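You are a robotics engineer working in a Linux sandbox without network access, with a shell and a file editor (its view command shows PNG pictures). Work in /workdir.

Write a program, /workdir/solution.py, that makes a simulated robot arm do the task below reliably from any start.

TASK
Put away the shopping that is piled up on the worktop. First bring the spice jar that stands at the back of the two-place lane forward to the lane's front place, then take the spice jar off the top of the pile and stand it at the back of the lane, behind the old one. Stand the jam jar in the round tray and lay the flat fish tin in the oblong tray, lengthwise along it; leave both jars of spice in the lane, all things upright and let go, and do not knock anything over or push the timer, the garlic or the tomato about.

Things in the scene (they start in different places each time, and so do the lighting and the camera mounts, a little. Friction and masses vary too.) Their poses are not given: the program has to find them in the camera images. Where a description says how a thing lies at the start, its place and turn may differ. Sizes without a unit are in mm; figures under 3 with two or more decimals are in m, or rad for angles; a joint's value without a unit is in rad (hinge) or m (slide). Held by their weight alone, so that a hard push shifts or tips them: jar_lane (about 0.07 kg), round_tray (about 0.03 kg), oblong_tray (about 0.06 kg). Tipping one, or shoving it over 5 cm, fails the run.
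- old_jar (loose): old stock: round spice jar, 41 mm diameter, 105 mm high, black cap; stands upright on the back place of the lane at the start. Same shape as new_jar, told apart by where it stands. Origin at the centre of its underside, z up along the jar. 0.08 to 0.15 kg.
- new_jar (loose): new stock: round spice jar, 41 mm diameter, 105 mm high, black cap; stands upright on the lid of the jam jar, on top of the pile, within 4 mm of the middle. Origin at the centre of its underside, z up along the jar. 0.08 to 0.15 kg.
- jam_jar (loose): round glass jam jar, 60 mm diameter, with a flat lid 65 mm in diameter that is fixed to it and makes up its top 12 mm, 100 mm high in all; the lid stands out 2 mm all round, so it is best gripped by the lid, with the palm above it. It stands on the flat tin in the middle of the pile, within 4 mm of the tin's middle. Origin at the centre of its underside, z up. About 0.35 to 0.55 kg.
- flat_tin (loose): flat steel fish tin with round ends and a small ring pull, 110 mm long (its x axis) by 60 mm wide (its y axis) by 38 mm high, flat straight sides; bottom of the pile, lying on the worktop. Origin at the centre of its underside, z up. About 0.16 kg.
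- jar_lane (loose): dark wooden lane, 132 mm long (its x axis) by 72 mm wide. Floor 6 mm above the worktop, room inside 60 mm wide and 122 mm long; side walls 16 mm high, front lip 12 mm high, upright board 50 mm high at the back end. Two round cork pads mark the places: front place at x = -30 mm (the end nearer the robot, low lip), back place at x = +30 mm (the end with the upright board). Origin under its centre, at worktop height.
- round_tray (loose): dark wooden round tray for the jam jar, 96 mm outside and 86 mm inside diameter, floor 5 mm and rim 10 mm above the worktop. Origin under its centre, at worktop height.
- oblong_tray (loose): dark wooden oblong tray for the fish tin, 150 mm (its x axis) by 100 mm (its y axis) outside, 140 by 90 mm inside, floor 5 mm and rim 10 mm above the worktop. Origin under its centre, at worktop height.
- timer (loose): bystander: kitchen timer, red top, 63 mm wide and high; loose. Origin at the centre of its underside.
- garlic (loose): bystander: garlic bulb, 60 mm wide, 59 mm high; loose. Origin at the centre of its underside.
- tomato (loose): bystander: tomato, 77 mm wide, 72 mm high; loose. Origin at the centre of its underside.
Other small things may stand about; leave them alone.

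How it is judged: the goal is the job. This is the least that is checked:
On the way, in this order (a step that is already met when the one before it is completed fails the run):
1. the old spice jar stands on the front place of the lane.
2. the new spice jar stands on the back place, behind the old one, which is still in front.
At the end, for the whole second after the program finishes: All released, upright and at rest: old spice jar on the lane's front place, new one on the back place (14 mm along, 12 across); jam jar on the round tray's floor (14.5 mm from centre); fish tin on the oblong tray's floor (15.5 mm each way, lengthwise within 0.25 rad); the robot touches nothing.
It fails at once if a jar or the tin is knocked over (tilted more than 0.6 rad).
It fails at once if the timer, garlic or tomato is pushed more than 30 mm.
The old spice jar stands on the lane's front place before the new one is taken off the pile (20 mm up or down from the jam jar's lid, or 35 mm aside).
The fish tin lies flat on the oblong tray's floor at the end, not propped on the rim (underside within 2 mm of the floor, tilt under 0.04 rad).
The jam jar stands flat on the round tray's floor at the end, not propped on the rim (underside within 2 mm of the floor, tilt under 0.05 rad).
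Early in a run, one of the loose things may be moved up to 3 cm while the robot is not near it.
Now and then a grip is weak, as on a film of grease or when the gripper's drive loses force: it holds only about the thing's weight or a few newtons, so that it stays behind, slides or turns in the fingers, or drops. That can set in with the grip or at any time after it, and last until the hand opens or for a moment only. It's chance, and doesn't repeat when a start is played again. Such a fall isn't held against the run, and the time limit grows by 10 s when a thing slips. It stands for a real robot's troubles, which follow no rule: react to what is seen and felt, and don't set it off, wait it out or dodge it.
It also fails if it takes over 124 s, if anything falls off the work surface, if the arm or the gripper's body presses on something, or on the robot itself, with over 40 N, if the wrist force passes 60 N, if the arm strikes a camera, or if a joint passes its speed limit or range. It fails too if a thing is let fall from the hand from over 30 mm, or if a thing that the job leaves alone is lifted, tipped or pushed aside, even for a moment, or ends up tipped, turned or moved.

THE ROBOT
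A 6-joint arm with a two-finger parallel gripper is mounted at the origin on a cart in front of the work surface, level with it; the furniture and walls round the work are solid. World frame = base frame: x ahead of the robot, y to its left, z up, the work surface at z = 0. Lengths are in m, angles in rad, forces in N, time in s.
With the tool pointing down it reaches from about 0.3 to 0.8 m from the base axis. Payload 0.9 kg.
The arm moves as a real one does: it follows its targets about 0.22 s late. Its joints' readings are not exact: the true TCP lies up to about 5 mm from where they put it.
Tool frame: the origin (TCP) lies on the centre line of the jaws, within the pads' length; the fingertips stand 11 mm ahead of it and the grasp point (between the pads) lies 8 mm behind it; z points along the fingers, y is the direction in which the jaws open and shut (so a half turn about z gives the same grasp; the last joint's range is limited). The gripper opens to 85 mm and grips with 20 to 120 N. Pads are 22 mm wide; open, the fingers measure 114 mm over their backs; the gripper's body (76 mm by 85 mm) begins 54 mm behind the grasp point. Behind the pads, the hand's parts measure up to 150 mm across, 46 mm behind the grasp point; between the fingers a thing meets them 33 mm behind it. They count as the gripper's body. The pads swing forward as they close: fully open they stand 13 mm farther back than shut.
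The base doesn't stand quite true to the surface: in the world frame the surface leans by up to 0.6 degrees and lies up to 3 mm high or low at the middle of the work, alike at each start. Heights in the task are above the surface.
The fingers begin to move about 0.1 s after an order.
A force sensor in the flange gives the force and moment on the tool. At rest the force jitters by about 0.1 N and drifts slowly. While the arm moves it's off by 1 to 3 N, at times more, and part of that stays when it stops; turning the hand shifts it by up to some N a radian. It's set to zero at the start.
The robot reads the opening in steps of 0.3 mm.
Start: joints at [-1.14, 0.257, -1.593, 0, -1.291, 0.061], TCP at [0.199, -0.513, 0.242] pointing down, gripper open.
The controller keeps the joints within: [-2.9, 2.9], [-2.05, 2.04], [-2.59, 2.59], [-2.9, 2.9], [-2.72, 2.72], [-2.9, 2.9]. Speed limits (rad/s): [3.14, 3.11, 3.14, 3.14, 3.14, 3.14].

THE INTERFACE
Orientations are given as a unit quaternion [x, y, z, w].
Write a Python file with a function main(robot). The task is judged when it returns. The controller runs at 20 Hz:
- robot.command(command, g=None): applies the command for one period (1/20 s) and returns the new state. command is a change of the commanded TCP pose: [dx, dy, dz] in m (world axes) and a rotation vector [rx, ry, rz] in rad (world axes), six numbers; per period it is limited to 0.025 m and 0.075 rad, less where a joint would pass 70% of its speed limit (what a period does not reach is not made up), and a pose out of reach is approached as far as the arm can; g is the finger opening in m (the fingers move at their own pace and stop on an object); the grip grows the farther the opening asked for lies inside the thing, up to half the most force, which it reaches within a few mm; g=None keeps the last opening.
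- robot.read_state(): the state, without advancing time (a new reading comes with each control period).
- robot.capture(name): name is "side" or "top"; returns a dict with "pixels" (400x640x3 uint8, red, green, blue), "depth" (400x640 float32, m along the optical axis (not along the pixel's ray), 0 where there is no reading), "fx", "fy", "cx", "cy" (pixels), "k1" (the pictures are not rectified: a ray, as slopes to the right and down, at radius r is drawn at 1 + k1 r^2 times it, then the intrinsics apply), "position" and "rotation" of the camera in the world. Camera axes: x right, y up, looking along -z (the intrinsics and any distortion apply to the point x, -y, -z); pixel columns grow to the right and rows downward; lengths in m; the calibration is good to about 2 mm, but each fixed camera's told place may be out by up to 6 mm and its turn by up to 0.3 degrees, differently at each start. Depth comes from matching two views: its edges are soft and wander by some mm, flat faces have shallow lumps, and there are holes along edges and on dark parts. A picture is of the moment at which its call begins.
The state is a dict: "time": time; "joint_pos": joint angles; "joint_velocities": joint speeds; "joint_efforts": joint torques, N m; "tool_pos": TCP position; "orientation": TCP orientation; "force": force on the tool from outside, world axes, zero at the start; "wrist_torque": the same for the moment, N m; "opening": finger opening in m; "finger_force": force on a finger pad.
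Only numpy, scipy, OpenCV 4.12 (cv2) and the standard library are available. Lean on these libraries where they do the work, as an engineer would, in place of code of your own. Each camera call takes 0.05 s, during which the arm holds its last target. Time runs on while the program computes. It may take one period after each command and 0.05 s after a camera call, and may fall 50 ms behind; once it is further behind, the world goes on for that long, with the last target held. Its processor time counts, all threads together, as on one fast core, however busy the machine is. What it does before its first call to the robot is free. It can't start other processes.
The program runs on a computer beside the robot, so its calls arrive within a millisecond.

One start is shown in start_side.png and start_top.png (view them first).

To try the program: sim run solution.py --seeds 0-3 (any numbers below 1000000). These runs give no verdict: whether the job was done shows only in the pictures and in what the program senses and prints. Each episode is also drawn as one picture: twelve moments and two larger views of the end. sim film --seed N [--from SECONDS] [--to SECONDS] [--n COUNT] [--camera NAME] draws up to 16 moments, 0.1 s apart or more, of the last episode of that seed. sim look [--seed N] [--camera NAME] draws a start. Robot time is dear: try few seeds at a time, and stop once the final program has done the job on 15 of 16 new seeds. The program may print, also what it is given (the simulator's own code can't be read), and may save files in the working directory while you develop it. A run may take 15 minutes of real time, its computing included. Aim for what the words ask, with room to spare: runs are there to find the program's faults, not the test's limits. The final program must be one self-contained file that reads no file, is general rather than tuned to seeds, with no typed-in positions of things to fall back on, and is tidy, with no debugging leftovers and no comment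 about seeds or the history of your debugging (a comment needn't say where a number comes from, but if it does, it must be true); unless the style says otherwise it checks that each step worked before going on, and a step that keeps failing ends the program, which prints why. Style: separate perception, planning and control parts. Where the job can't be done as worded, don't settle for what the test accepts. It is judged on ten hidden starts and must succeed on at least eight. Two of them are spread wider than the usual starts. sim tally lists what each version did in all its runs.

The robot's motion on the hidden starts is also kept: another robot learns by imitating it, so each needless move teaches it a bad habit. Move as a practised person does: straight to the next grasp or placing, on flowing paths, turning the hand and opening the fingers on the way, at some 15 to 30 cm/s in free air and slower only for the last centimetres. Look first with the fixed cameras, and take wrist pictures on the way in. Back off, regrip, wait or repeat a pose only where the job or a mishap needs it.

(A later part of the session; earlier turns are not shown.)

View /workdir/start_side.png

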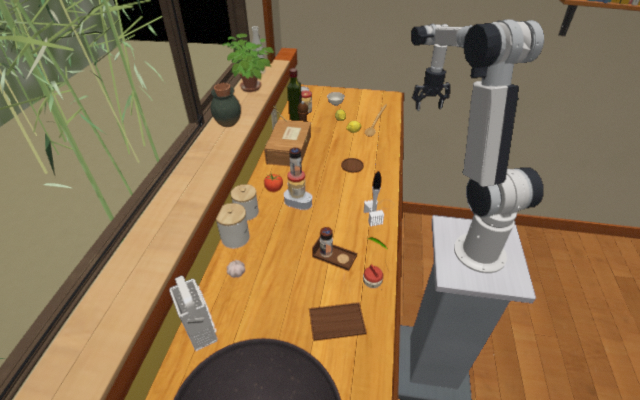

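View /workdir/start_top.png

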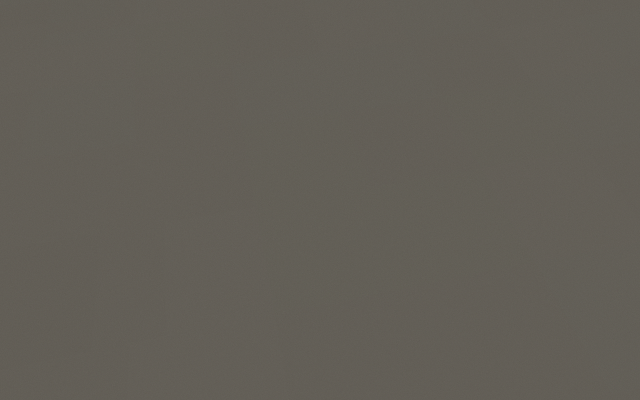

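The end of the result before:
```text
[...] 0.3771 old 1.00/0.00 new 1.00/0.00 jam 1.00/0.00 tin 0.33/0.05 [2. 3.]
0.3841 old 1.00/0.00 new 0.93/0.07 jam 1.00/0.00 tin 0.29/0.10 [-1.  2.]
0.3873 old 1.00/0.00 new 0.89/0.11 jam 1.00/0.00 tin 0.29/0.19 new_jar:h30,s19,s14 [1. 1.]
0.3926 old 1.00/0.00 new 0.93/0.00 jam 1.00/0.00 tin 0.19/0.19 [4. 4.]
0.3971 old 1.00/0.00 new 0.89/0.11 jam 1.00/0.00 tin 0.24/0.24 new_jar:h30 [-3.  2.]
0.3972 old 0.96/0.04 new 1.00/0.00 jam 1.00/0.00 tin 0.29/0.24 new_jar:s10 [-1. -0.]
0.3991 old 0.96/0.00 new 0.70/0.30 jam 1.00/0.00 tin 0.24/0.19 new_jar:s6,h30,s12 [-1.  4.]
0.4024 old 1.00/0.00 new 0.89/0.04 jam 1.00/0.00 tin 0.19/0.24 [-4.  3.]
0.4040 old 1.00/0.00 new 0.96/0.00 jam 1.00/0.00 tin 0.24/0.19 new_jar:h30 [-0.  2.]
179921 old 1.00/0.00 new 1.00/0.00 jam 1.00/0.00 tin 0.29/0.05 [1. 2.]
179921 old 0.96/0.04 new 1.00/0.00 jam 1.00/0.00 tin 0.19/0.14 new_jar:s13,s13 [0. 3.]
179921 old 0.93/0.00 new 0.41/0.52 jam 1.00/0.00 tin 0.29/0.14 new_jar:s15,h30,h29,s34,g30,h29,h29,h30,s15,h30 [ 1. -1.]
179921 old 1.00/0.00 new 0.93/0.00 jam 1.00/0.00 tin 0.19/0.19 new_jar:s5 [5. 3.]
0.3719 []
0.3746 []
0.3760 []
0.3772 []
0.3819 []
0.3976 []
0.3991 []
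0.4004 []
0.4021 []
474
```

```bash
cd /workdir; md5sum solution.py; sim run solution.py --seeds 300 | tee r1.txt | grep -v -E "drawn|printed"; grep -o '/workdir/pics/film.*' r1.txt; cat mont.py
```

```bash
cd /workdir; cat solution.py
```

```text
d2a978ffa720ce1924cf9eb68fb86d86  solution.py
seed 300: ran (32.3 s, 0.35 s of it while the program computed)
  peaks (forces smoothed over 0.04 s; joint_speed as a share of its limit): {'wrist_N': 22.71, 'joint_speed': 0.39}
    Put away: old_jar (0 mm off centre), new_jar (1 mm off centre), jam_jar (1 mm off centre), tin (2 mm off centre)
1 run
/workdir/pics/film_75_300.png
import cv2,sys,numpy as np
ims=[cv2.resize(cv2.imread(f)[775:1105,760:1030],None,fx=1.8,fy=1.8,interpolation=cv2.INTER_CUBIC) for f in sys.argv[1:]]
while len(ims)%4: ims.append(ims[0]*0)
cv2.imwrite('pics/a.png',np.vstack([np.hstack(ims[i:i+4]) for i in range(0,len(ims),4)]))
```

```text
"""Put away the shopping: two spice jars into the lane, the jam jar and the fish tin into their trays.

PERCEPTION fits the known outlines of the things, and of the robot's own hand, to the side camera's
pictures (the top camera faces a wall). PLANNING lays out paths over the obstacles seen. CONTROL
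follows them, grips and sets down by feel. JOB strings the four transfers together and checks each.
"""
import itertools
from collections import Counter
from dataclasses import dataclass, replace

import cv2
import numpy as np
from scipy import ndimage
from scipy.spatial import ConvexHull, cKDTree
from scipy.spatial.transform import Rotation

cv2.setNumThreads(1)
UP = np.array([0.0, 0.0, 1.0])


class Failure(Exception):
    """The job cannot go on; the message says why."""


def wrap(angle, period=2 * np.pi):
    return (angle + period / 2) % period - period / 2


def turn(yaw):
    c, s = np.cos(yaw), np.sin(yaw)
    return np.array([[c, -s, 0.0], [s, c, 0.0], [0.0, 0.0, 1.0]])


# ======================================================================================
# MODELS: shapes as convex parts, listed from the top down
# ======================================================================================

def circle(radius, x=0.0):
    a = np.linspace(0, 2 * np.pi, 32, endpoint=False)
    return np.c_[x + radius * np.cos(a), radius * np.sin(a)]


def rectangle(x0, x1, half_width):
    return np.array([[x0, -half_width], [x1, -half_width], [x1, half_width], [x0, half_width]])


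def prism(plan, z0, z1):
    return np.vstack([np.c_[plan, np.full(len(plan), z)] for z in (z0, z1)])


@dataclass(frozen=True, eq=False)
class Part:
    vertices: np.ndarray
    colour: str | None       # colour class just inside its outline; None if it only hides others
    stands_out: bool = False  # its outline also shows against the parts below it


@dataclass(frozen=True, eq=False)
class Shape:
    parts: tuple
    height: float
    width: float              # across the jaws
    length: float

    @property
    def round(self):
        return self.width == self.length


SPICE_JAR = Shape((Part(prism(circle(0.0198), 0.0825, 0.1035), "cap", True),
                   Part(prism(circle(0.0205), 0.002, 0.078), "label")), 0.105, 0.041, 0.041)
JAM_JAR = Shape((Part(prism(circle(0.0325), 0.0875, 0.0988), "red", True),
                 Part(prism(circle(0.0300), 0.004, 0.080), None)), 0.100, 0.065, 0.065)
TIN = Shape((Part(prism(np.vstack([circle(0.030, -0.025), circle(0.030, 0.025)]), 0.0, 0.038), "steel"),),
            0.038, 0.060, 0.110)
LANE = Shape((Part(prism(rectangle(0.061, 0.066, 0.036), 0.0, 0.050), "dark"),
              Part(prism(circle(0.0195, -0.030), 0.006, 0.0065), "light", True),
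              Part(prism(rectangle(-0.066, 0.066, 0.036), 0.0, 0.016), "dark")), 0.016, 0.072, 0.132)
ROUND_TRAY = Shape((Part(prism(circle(0.048), 0.0, 0.010), "dark"),), 0.010, 0.096, 0.096)
OBLONG_TRAY = Shape((Part(prism(rectangle(-0.075, 0.075, 0.050), 0.0, 0.010), "dark"),), 0.010, 0.100, 0.150)
LANE_PLACE = 0.030            # of either place from the lane's centre
LANE_FLOOR = 0.006
TRAY_FLOOR = 0.005
HOLDERS = {"lane": LANE_FLOOR, "round_tray": TRAY_FLOOR, "oblong_tray": TRAY_FLOOR}


def finger_link(profile, half_width):
    """A pair of mirrored links from their (y, z) profile."""
    return [Part(np.array([[x, side * y, z] for x in (-half_width, half_width) for y, z in profile]), "hand")
            for side in (-1, 1)]


# The open hand about the TCP, z up, jaws along y.
HAND = Shape((Part(prism(circle(0.026), 0.162, 0.300), None),
              Part(prism(circle(0.0372), 0.118, 0.1605), "hand"),
              Part(np.vstack([prism(rectangle(-0.020, 0.020, 0.018), 0.118, 0.119),
                              prism(rectangle(-0.0165, 0.0165, 0.031), 0.068, 0.100)]), "hand"),
              *finger_link([(0.025, 0.1037), (0.0674, 0.1034), (0.0694, 0.090), (0.025, 0.086)], 0.0045),
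              *finger_link([(0.055, 0.1014), (0.0667, 0.1034), (0.0736, 0.0495), (0.0634, 0.0495)], 0.0125),
              *finger_link([(0.004, 0.079), (0.022, 0.098), (0.049, 0.0536), (0.044, 0.0487)], 0.014),
              *finger_link([(0.072, 0.048), (0.053, 0.042), (0.044, 0.040), (0.048, 0.054)], 0.010),
              *finger_link([(0.0427, 0.002), (0.0506, 0.002), (0.055, 0.036), (0.0427, 0.040)], 0.0105)),
             0.16, 0.150, 0.076)
COUPLING_RADIUS, COUPLING_HEIGHTS = 0.0372, (0.125, 0.150)


@dataclass(frozen=True, eq=False)
class Body:
    """A shape at a place in the worktop frame; `support` is the share of its outline that fitted."""
    shape: Shape
    position: np.ndarray
    yaw: float = 0.0
    support: float = 0.0

    def point(self, x=0.0, y=0.0, z=0.0):
        return self.position + turn(self.yaw) @ (x, y, z)


# ======================================================================================
# PERCEPTION
# ======================================================================================

WORK_X, WORK_Y, REACH = (0.22, 0.82), (-0.64, 0.60), 0.83     # the part of the worktop that the arm can serve


def ramp(values, zero_at, one_at):
    return np.clip((values - zero_at) / (one_at - zero_at), 0, 1).astype(np.float32)


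def sample(image, uv):
    """Bilinear samples of an image at an (n, m, 2) array of pixel positions."""
    return cv2.remap(image, uv.astype(np.float32), None, cv2.INTER_LINEAR, borderMode=cv2.BORDER_REPLICATE)


def merge(frames):
    """Mean colour and depth of several frames of a still scene."""
    depths = np.array([f["depth"] for f in frames])
    count = (depths > 0).sum(0)
    depth = np.where(2 * count >= len(frames), depths.sum(0) / np.maximum(count, 1), 0)
    return {"pixels": np.mean([f["pixels"] for f in frames], 0, dtype=np.float32), "depth": depth.astype(np.float32)}


class Camera:
    """The side camera in the worktop frame: the world as the camera tells it, levelled on the worktop."""

    def __init__(self, told, frame):
        self.focal = np.array([told["fx"], told["fy"]])
        self.centre = np.array([told["cx"], told["cy"]])
        self.k1 = told["k1"]
        self.position = np.array(told["position"], float)
        self.axes = Rotation.from_quat(told["rotation"]).as_matrix() * (1, -1, -1)
        rows, columns = frame["depth"].shape
        pixels = np.mgrid[:rows, :columns][::-1].reshape(2, -1).T.astype(np.float32)
        matrix = np.array([[told["fx"], 0, told["cx"]], [0, told["fy"], told["cy"]], [0, 0, 1]])
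        slopes = cv2.undistortPoints(pixels[:, None], matrix, np.array([self.k1, 0, 0, 0]))[:, 0]
        self.rays = (np.c_[slopes, np.ones(len(slopes))] @ self.axes.T).reshape(rows, columns, 3).astype(np.float32)
        self._level(frame)

    def _level(self, frame):
        """Fit the worktop's plane, make it z = 0, and learn its colour across the picture."""
        points = self.points(frame["depth"])
        red, green, blue = cv2.split(frame["pixels"])
        bare = (in_work_area(points) & (abs(points[..., 2]) < 0.03) & (frame["depth"] > 0))
        bare &= green - blue > 0.7 * np.median((green - blue)[bare])
        bare = cv2.erode(bare.astype(np.uint8), np.ones((7, 7))) > 0
        if bare.sum() < 2000:
            raise Failure("the worktop is not in view")
        cloud = points[bare].astype(float)
        keep = np.ones(len(cloud), bool)
        for _ in range(3):
            middle = cloud[keep].mean(0)
            normal = np.linalg.eigh(np.cov(cloud[keep].T))[1][:, 0]
            gap = (cloud - middle) @ normal
            keep = abs(gap) < 2.5 * gap[keep].std()
        self.tilt = np.cross(normal * np.sign(normal[2]), UP)
        self.middle, self.told_height = middle * (1, 1, 0), middle[2]
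        level = Rotation.from_rotvec(self.tilt).as_matrix()
        self.position = level @ (self.position - middle) + self.middle
        self.axes = level @ self.axes
        self.rays = self.rays @ level.T.astype(np.float32)

        def spread(channel):
            small = [cv2.resize(image, None, fx=0.125, fy=0.125, interpolation=cv2.INTER_AREA)
                     for image in (channel * bare, bare.astype(np.float32))]
            small = [cv2.GaussianBlur(image, (0, 0), 2.5) for image in small]
            return cv2.resize((small[0] + 1e-3 * channel[bare].mean()) / (small[1] + 1e-3), bare.shape[::-1])

        self.worktop_red, self.worktop_yellow = spread(red), spread(green - blue)

    def points(self, depth):
        return self.rays * depth[..., None] + self.position.astype(np.float32)

    def depth_of(self, points):
        return (points - self.position) @ self.axes[:, 2]

    def project(self, points):
        local = (points - self.position) @ self.axes
        slopes = local[..., :2] / local[..., 2:]
        return self.centre + self.focal * slopes * (1 + self.k1 * (slopes ** 2).sum(-1, keepdims=True))

    def pixel_motion(self, point):
        """Pixels per metre (2 x 3) by which a point moves in the picture."""
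        return (self.project(point + 1e-3 * np.eye(3)) - self.project(point)).T / 1e-3


def in_work_area(points):
    x, y = points[..., 0], points[..., 1]
    return (x > WORK_X[0]) & (x < WORK_X[1]) & (y > WORK_Y[0]) & (y < WORK_Y[1]) & (np.hypot(x, y) < REACH)


class Picture:
    """One frame, with soft colour classes taken relative to the worktop's own colour."""

    def __init__(self, camera, frame):
        self.camera = camera
        self.rgb = frame["pixels"].astype(np.float32)
        self.depth = frame["depth"]
        self.nearest = cv2.erode(np.where(self.depth > 0, self.depth, np.float32(9)), np.ones((5, 5)))
        self.height = np.where(self.depth > 0, camera.rays[..., 2] * self.depth + np.float32(camera.position[2]), np.nan)
        red, green, blue = cv2.split(self.rgb)
        other = ramp((green - blue) / camera.worktop_yellow, 0.8, 0.55)
        dark = ramp(red / camera.worktop_red, 0.85, 0.72)
        self.classes = {"other": other, "label": other, "dark": other * dark, "cap": other * dark, "light": 1 - dark,
                        "hand": other * ramp(red / camera.worktop_red, 0.62, 0.48),
                        "red": other * ramp((red - green) / (red + 1), 0.25, 0.36),
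                        "steel": other * ramp((red - blue) / (red + 1), 0.42, 0.28)}

    def smeared(self):
        """Pixels beside a nearer thing, whose soft edge may have drawn their depth forward."""
        return self.depth > cv2.erode(self.nearest, np.ones((7, 3))) + 0.04

    def hidden(self, uv, points, margin=0.035):
        """Which of these points have something in front of them."""
        u, v = np.clip(np.rint(uv).astype(int), 0, np.array(self.depth.shape[::-1]) - 1).reshape(-1, 2).T
        return self.nearest[v, u].reshape(uv.shape[:-1]) < self.camera.depth_of(points) - margin


@dataclass
class Outline:
    points: np.ndarray        # in space
    uv: np.ndarray            # in the picture
    normals: np.ndarray       # in the picture, outward
    colours: np.ndarray


def stands_before(camera, body, other):
    """Whether a body may hide part of another from the camera: it stands on it, or near the line of sight."""
    towards, apart = (camera.position - other.position)[:2], (body.position - other.position)[:2]
    if np.linalg.norm(apart) < 0.045:
        return body.position[2] > other.position[2] + 0.003
    along = apart @ towards / np.linalg.norm(towards)
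    return 0.02 < along < 0.45 and apart @ apart - along ** 2 < 0.12 ** 2


def trace(camera, body, covers=()):
    """Points about a pixel and a half apart on a body's outline, less what the bodies in `covers` hide."""
    def hull(owner, part):
        vertices = part.vertices @ turn(owner.yaw).T + owner.position
        uv = camera.project(vertices)
        ring = cv2.convexHull(uv.astype(np.float32), returnPoints=False)[:, 0]
        ring = np.r_[ring, ring[0]]
        sides = np.diff(uv[ring], axis=0)
        lengths = np.linalg.norm(sides, axis=1) + 1e-9
        normals = sides[:, ::-1] * (1, -1) / lengths[:, None]
        return vertices[ring], np.r_[0, lengths.cumsum()], normals, (normals * uv[ring[:-1]]).sum(1)

    hulls = [hull(body, part) for part in body.shape.parts]
    in_front = [hull(cover, part) for cover in covers for part in cover.shape.parts]
    pieces = []
    for i, (part, (ring, run, normals, _)) in enumerate(zip(body.shape.parts, hulls)):
        if part.colour is None:
            continue
        along = np.arange(0.5, run[-1], 1.5)
        points = np.column_stack([np.interp(along, run, axis) for axis in ring.T])
        uv, normals = camera.project(points), normals[np.searchsorted(run, along) - 1]
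        keep = np.ones(len(uv), bool)
        for _, _, sides, offsets in in_front + hulls[:i] + ([] if part.stands_out else hulls[i + 1:]):
            keep &= ((uv + 1.5 * normals) @ sides.T - offsets).max(1) > 0.3
        pieces.append((points[keep], uv[keep], normals[keep], np.full(keep.sum(), part.colour)))
    return Outline(*map(np.concatenate, zip(*pieces)))


def edge_strength(picture, outline, shifts):
    """For each outline point and pixel shift, 0 to 1: the right colour lies inside and something else outside."""
    strength = np.zeros((len(outline.uv), len(shifts)), np.float32)
    for colour in set(outline.colours):
        rows = outline.colours == colour
        uv, normals = outline.uv[rows, None] + shifts, outline.normals[rows, None]
        inner, outer = uv - 1.2 * normals, uv + 1.5 * normals
        differs = 1 - sample(picture.classes[colour], outer)
        if colour in ("cap", "label", "steel"):       # these may stand before things of the same class
            contrast = abs(sample(picture.rgb, outer) - sample(picture.rgb, inner)).max(2)
            differs = np.maximum(differs, 0.7 * ramp(contrast, 15, 40))
        strength[rows] = sample(picture.classes[colour], inner) * differs
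    return strength


def edge_offsets(picture, outline):
    """Distance in pixels from each outline point to the edge beside it, and a weight for that edge."""
    across = np.arange(-2.5, 2.6, 0.5)
    profile = sample(picture.rgb, outline.uv[:, None] + across[:, None] * outline.normals[:, None])
    contrast = profile[:, -2] - profile[:, 1]
    slope = np.maximum(np.einsum("ntc,nc->nt", profile[:, 2:] - profile[:, :-2], contrast), 0) ** 2 + 1e-6
    weights = ramp(edge_strength(picture, outline, np.zeros((1, 2)))[:, 0], 0.25, 0.7)
    return slope @ across[1:-1] / slope.sum(1), weights * ramp(np.linalg.norm(contrast, axis=1), 20, 45)


def search(picture, body, covers, directions, reach, yaws):
    """The best whole-pixel match within `reach` along two directions, over the given yaws."""
    motion = picture.camera.pixel_motion(body.point(z=body.shape.height / 2)) @ directions.T
    pixels = int(np.ceil(reach * abs(motion).max()))
    shifts = np.mgrid[-pixels:pixels + 1, -pixels:pixels + 1].reshape(2, -1).T
    moves = shifts @ np.linalg.inv(motion).T @ directions
    inside = np.linalg.norm(moves, axis=1) <= reach
    shifts, moves = shifts[inside], moves[inside]
< truncated lines 316-793 >
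...   here = np.array([np.interp(index + skipped / 2, np.arange(len(path)), column) for column in path.T])
            index = min(index + skipped, len(path) - 1)
            self.step(here[:4] + here[4] * bend)
            if reason := stop():
                return reason

    def probe(self, depth, stop):
        """Creep straight down until `stop()` gives a reason, which is returned."""
        for _ in range(round(depth / (LANDING_SPEED * PERIOD)) + 3):
            self.step(self.target - (0, 0, LANDING_SPEED * PERIOD, 0))
            if reason := stop():
                return reason
        return None

    def halt(self):
        """Take back the lead that the commanded pose has on the arm."""
        here = self.pose()
        self.step(np.r_[here[:3], self.target[3]])

    def grip(self, width):
        """Close on a thing; returns whether something of its width is held firmly."""
        self.opening = width - 0.014
        self.wait(lambda: (self.firm() and self.holds(width)) or self.state["opening"] < width - 0.010, 0.7)
        return self.firm() and self.holds(width)

    def firm(self):
        return self.state["finger_force"] > 35

    def holds(self, width):
        return -0.008 < self.state["opening"] - width < 0.003

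    def release(self, opening):
        """Open the fingers, returning as soon as they have let go."""
        held, self.opening = self.state["opening"], opening
        if not self.wait(lambda: self.state["opening"] > min(held + 0.004, opening - 0.002), 1.5):
            raise Failure("the fingers do not open")


# ======================================================================================
# JOB
# ======================================================================================

@dataclass(frozen=True)
class Transfer:
    thing: str
    holder: str
    place: tuple              # of the thing's underside, in the holder's frame
    tolerance: float          # of that place, along and across the holder
    slack: float              # by which it may be shifted to give the hand room
    depth: float              # of the TCP below the thing's top when gripping


TRANSFERS = (Transfer("old_jar", "lane", (-LANE_PLACE, 0, LANE_FLOOR), 0.010, 0.0, 0.018),
             Transfer("new_jar", "lane", (LANE_PLACE, 0, LANE_FLOOR), 0.010, 0.0, 0.018),
             Transfer("jam_jar", "round_tray", (0, 0, TRAY_FLOOR), 0.010, 0.004, 0.018),
             Transfer("tin", "oblong_tray", (0, 0, TRAY_FLOOR), 0.013, 0.008, 0.020))
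MAX_TRIES = 5
LANDED, SLIPPED, WEAK = "landed", "it slipped from the fingers", "the grip went weak"
BUMPED = "something was in the way"
OVERREACH = 0.007             # a set-down aims this far below the floor and ends on contact
LOOKOUT_X, LOOKOUT_Z = 0.42, 0.32                 # the line along which the hand steps out of the camera's way


class Mishap(Exception):
    """A step went wrong in a way that can be put right."""


class Job:
    def __init__(self, robot):
        self.arm = Arm(robot)
        self.scene = Scene([self.arm.capture()[0] for _ in range(3)], self.arm.pose())
        self.things, self.hand_eye = self.scene.things, self.scene.hand_eye
        self.unchecked = set()    # set down, but not yet seen standing there
        self.lost = {}            # by name: where it went missing
        self.bumped = set()       # things on the way to which the hand has met something

    # ---------------------------------------------------------------- the plan of work

    def run(self):
        tries = Counter()
        while transfer := self.next_transfer() or self.inspect():
            if transfer.thing in self.lost:
                self.search_for(transfer.thing)
                continue
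            tries[transfer] += 1
            if tries[transfer] > MAX_TRIES:
                raise Failure(f"{transfer.thing} is not in its place after {MAX_TRIES} tries")
            try:
                self.place(transfer, self.pick(transfer))
            except Mishap as mishap:
                print(f"{transfer.thing}: {mishap}")
        print("Put away:", ", ".join(
            f"{transfer.thing} (out of sight, set down by feel)" if transfer.thing in self.unchecked
            else f"{transfer.thing} ({1000 * self.miss(transfer):.0f} mm off centre)" for transfer in TRANSFERS))

    def next_transfer(self):
        return next((transfer for transfer in TRANSFERS if not self.is_done(transfer)), None)

    def miss(self, transfer):
        """How far a thing is from its place: radially in the round tray, else the worse of along and across."""
        holder = self.things[transfer.holder]
        miss = (self.things[transfer.thing].position - holder.point(*transfer.place)) @ turn(holder.yaw)
        return np.linalg.norm(miss) if holder.shape.round else abs(miss).max()

    def is_done(self, transfer):
        body, holder = self.things[transfer.thing], self.things[transfer.holder]
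        askew = not body.shape.round and abs(wrap(body.yaw - holder.yaw, np.pi)) > 0.18
        return transfer.thing not in self.lost and self.miss(transfer) < transfer.tolerance and not askew

    # ---------------------------------------------------------------- looking

    def check(self, picture, name):
        if name in HOLDERS:
            self.scene.track_holder(picture, name)
            return
        sighting = self.scene.track_thing(picture, name)
        if sighting == "seen":
            self.unchecked.discard(name)
        elif sighting == "gone":
            self.lost[name] = self.things[name].position

    def watch(self, names, keep_on):
        """Chores for a move: a picture now and then, to follow the named things and to sight the open hand."""
        while keep_on():
            yield PICTURE_NEXT
            frame, pose = self.arm.capture()
            picture = Picture(self.scene.camera, frame)
            if self.arm.state["opening"] > FULL_OPENING - 0.001:
                self.hand_eye.sight_hand(picture, pose)
            yield
            for name in names:
                self.check(picture, name)
                yield
            yield from itertools.takewhile(lambda _: keep_on(), range(8 - len(names)))

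    def still_picture(self):
        self.arm.arrive(0.01)
        return Picture(self.scene.camera, self.arm.capture()[0])

    def inspect(self):
        """Lift the hand clear and look everything over. Returns a transfer that has to be redone, if any."""
        self.rise(0.15)
        picture = self.still_picture()
        for name in self.things:
            self.check(picture, name)
        return self.next_transfer()

    def search_for(self, name):
        """Get the hand out of the camera's way, further each time, until a lost thing is found."""
        self.arm.opening = FULL_OPENING
        top = self.things[name].position[2] + self.things[name].shape.height
        self.rise(max(0.03, top + 0.11 - self.here()[2]))
        for aside in (0.0, -0.2, 0.4):
            if aside:
                start = self.here()
                goal = np.r_[LOOKOUT_X, np.clip(start[1] + aside, -0.45, 0.3), LOOKOUT_Z, 0.0]
                self.arm.follow(self.path(plan_route(self.scene.obstacles(), start, goal, 0.0, 0.0), 0.12, 0.15))
            picture = self.still_picture()
            for holder in HOLDERS:
                self.check(picture, holder)
            if self.scene.find_again(picture, name, self.lost[name]):
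                del self.lost[name]
                return
        raise Failure(f"{name} is not to be seen standing anywhere on the worktop")

    # ---------------------------------------------------------------- moving

    def in_arm(self, pose):
        return np.r_[self.hand_eye.to_arm(pose[:3]), pose[3:]]

    def here(self):
        return np.r_[self.hand_eye.to_worktop(self.arm.target[:3]), self.arm.target[3]]

    def path(self, route, *speeds):
        route = np.array([self.in_arm(waypoint) for waypoint in route])
        route[0, :4] = self.arm.target
        return time_route(route, *speeds)

    def rise(self, height):
        self.arm.follow(self.path(straight_route(self.here(), self.here() + (0, 0, height, 0)), 0.10, 0.15))

    def stance(self, name, position, heading, slack=0.0):
        """How to hold the hand at a grasp or a placing: on a heading, or for a jar near it, either way round."""
        shape, now = self.things[name].shape, self.arm.target[3]
        preferred = now + wrap(heading - now, np.pi)
        yaws = preferred + np.pi * (np.linspace(-1, 1, 49) if shape.round else np.arange(-1, 2))
        stance = choose_stance(self.scene.obstacles(without=name), position, yaws, preferred, shape.width, slack)
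        if stance is None:
            raise Failure(f"there is no room for the hand to handle {name}")
        return stance

    def pick(self, transfer):
        """Go to a thing and grip it. Returns the finger opening that there is room for beside it."""
        arm, name = self.arm, transfer.thing
        body = self.things[name]
        shape, hang = body.shape, body.shape.height - transfer.depth
        if shape is SPICE_JAR:                        # jaws across the lane, clear of the other jar
            heading = self.things["lane"].yaw
        else:
            heading = arm.target[3] if shape.round else body.yaw
        yaw, opening, _ = self.stance(name, body.point(z=hang), heading)
        last_look = transfer.depth + (0.035 if opening == FULL_OPENING else 0.10)
        watched = [name, transfer.holder]
        for earlier in TRANSFERS:
            if earlier.thing in self.unchecked:
                watched += [earlier.holder, earlier.thing]

        def goal():
            now = self.things[name]
            return np.r_[now.point(z=hang), yaw + wrap(now.yaw - body.yaw, np.pi)]

        def far():
            return np.linalg.norm(self.here()[:3] - goal()[:3]) > last_look

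        def chores():
            start = arm.pose()
            while np.linalg.norm(arm.pose()[:3] - start[:3]) < 0.045:
                yield
            arm.opening = FULL_OPENING
            yield from self.watch(list(dict.fromkeys(watched)), far)
            arm.opening = opening

        def stop():
            if arm.jolt() > 12:
                return BUMPED
            if self.next_transfer() is not transfer or name in self.lost:
                return "things are not as they were left"
            return None

        start = self.here()
        if np.linalg.norm((start - goal())[:2]) < 0.006 and start[2] < goal()[2] + 0.03:
            route = straight_route(start, goal())     # the fingers are round it already
        else:
            route = plan_route(self.scene.obstacles(), start, goal(), 0.0, transfer.depth + 0.055)
        trouble = arm.follow(self.path(route, 0.10, 0.05), lambda: self.in_arm(goal()), stop, chores())
        if trouble:
            arm.halt()
            if trouble == BUMPED:
                if name in self.bumped:
                    raise Failure(f"the hand keeps meeting something on its way to {name}")
                self.bumped.add(name)
                self.lost[name] = goal()[:3]
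            raise Mishap(trouble)
        if not arm.arrive(0.004 + 0.2 * max(0.0, arm.opening - shape.width - 0.025)):
            raise Failure(f"the arm cannot reach {name}")
        if not arm.grip(shape.width):
            if not arm.holds(shape.width):
                self.lost[name] = goal()[:3]
            arm.release(opening)
            raise Mishap("the fingers got no firm grip")
        return opening

    def put_back(self, pose, opening):
        """Undo a lift that has only just begun."""
        arm = self.arm
        arm.follow(self.path(straight_route(self.here(), pose), 0.04, 0.03), stop=lambda: arm.push() > 4)
        arm.wait(lambda: arm.push() > 4 or arm.pose()[2] < arm.target[2] + 0.002, 0.5)
        arm.halt()
        arm.release(opening)

    def place(self, transfer, grasp_opening):
        """Carry the held thing to its place, set it down by feel and let go."""
        arm, name = self.arm, transfer.thing
        body, holder = self.things[name], self.things[transfer.holder]
        shape, hang = body.shape, body.shape.height - transfer.depth
        spot = np.add(transfer.place, (0, 0, hang))
        heading = arm.target[3] if shape.round else holder.yaw
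        yaw, opening, shift = self.stance(name, holder.point(*spot), heading, transfer.slack)

        start, start_height = self.here(), arm.pose()[2]
        lifted, sag = False, 0.0                      # sag: by how much it may have slid down in the fingers

        def goal():
            now = self.things[transfer.holder]
            return np.r_[now.point(*spot) + shift, yaw + wrap(now.yaw - holder.yaw, np.pi)]

        def far():
            return np.linalg.norm(self.here()[:3] - goal()[:3]) > 0.08

        def stop():
            nonlocal lifted, sag
            if not arm.holds(shape.width):
                return SLIPPED
            lifted = lifted or arm.pose()[2] > start_height + 0.010
            if not lifted:
                return None if arm.firm() else WEAK
            offset = arm.pose()[:3] - self.hand_eye.to_arm(goal()[:3])
            if not arm.firm() and np.linalg.norm(offset) > 0.05:
                sag = 0.020
            over_place = np.linalg.norm(offset[:2]) < 0.012 and offset[2] < 0.040
            if over_place and arm.push() > (3.0 if offset[2] < 0.010 + sag else 5.0):
                return LANDED
            return BUMPED if arm.jolt() > 15 else None

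        if np.linalg.norm(start[:3] - goal()[:3]) < 0.075 and abs(start[2] - goal()[2]) < 0.003:
            route = hop_route(start, goal(), 0.045)   # within its holder, where nothing is in the way
        else:
            route = plan_route(self.scene.obstacles(without=name), start, goal(), 0.060, 0.055, (shape.length / 2, hang))
        route[-1, 2] -= OVERREACH
        chores = itertools.chain(range(7), self.watch([transfer.holder], far))
        path = self.path(route, 0.05, LANDING_SPEED, OVERREACH + 0.003)
        self.scene.in_hand = name
        outcome = arm.follow(path, lambda: self.in_arm(goal()) + (0, 0, sag, 0), stop, chores)
        outcome = outcome or arm.probe(sag, stop)
        arm.halt()
        self.scene.in_hand = None
        if outcome == WEAK:
            self.put_back(start, grasp_opening)
            raise Mishap(outcome)
        if outcome == SLIPPED:
            self.lost[name] = self.here()[:3]
            raise Mishap(outcome)
        if outcome not in (LANDED, None):             # None: a weak grip slid down the standing thing unfelt
            raise Failure(f"{name} could not be set down: {outcome}")
        arm.release(opening)
        self.things[name] = Body(shape, np.r_[self.here()[:2], transfer.place[2]], arm.target[3], 0.5)
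        self.unchecked.add(name)


def main(robot):
    try:
        Job(robot).run()
    except Failure as failure:
        print("Stopped:", failure)
```

View /workdir/pics/film_75_300.png

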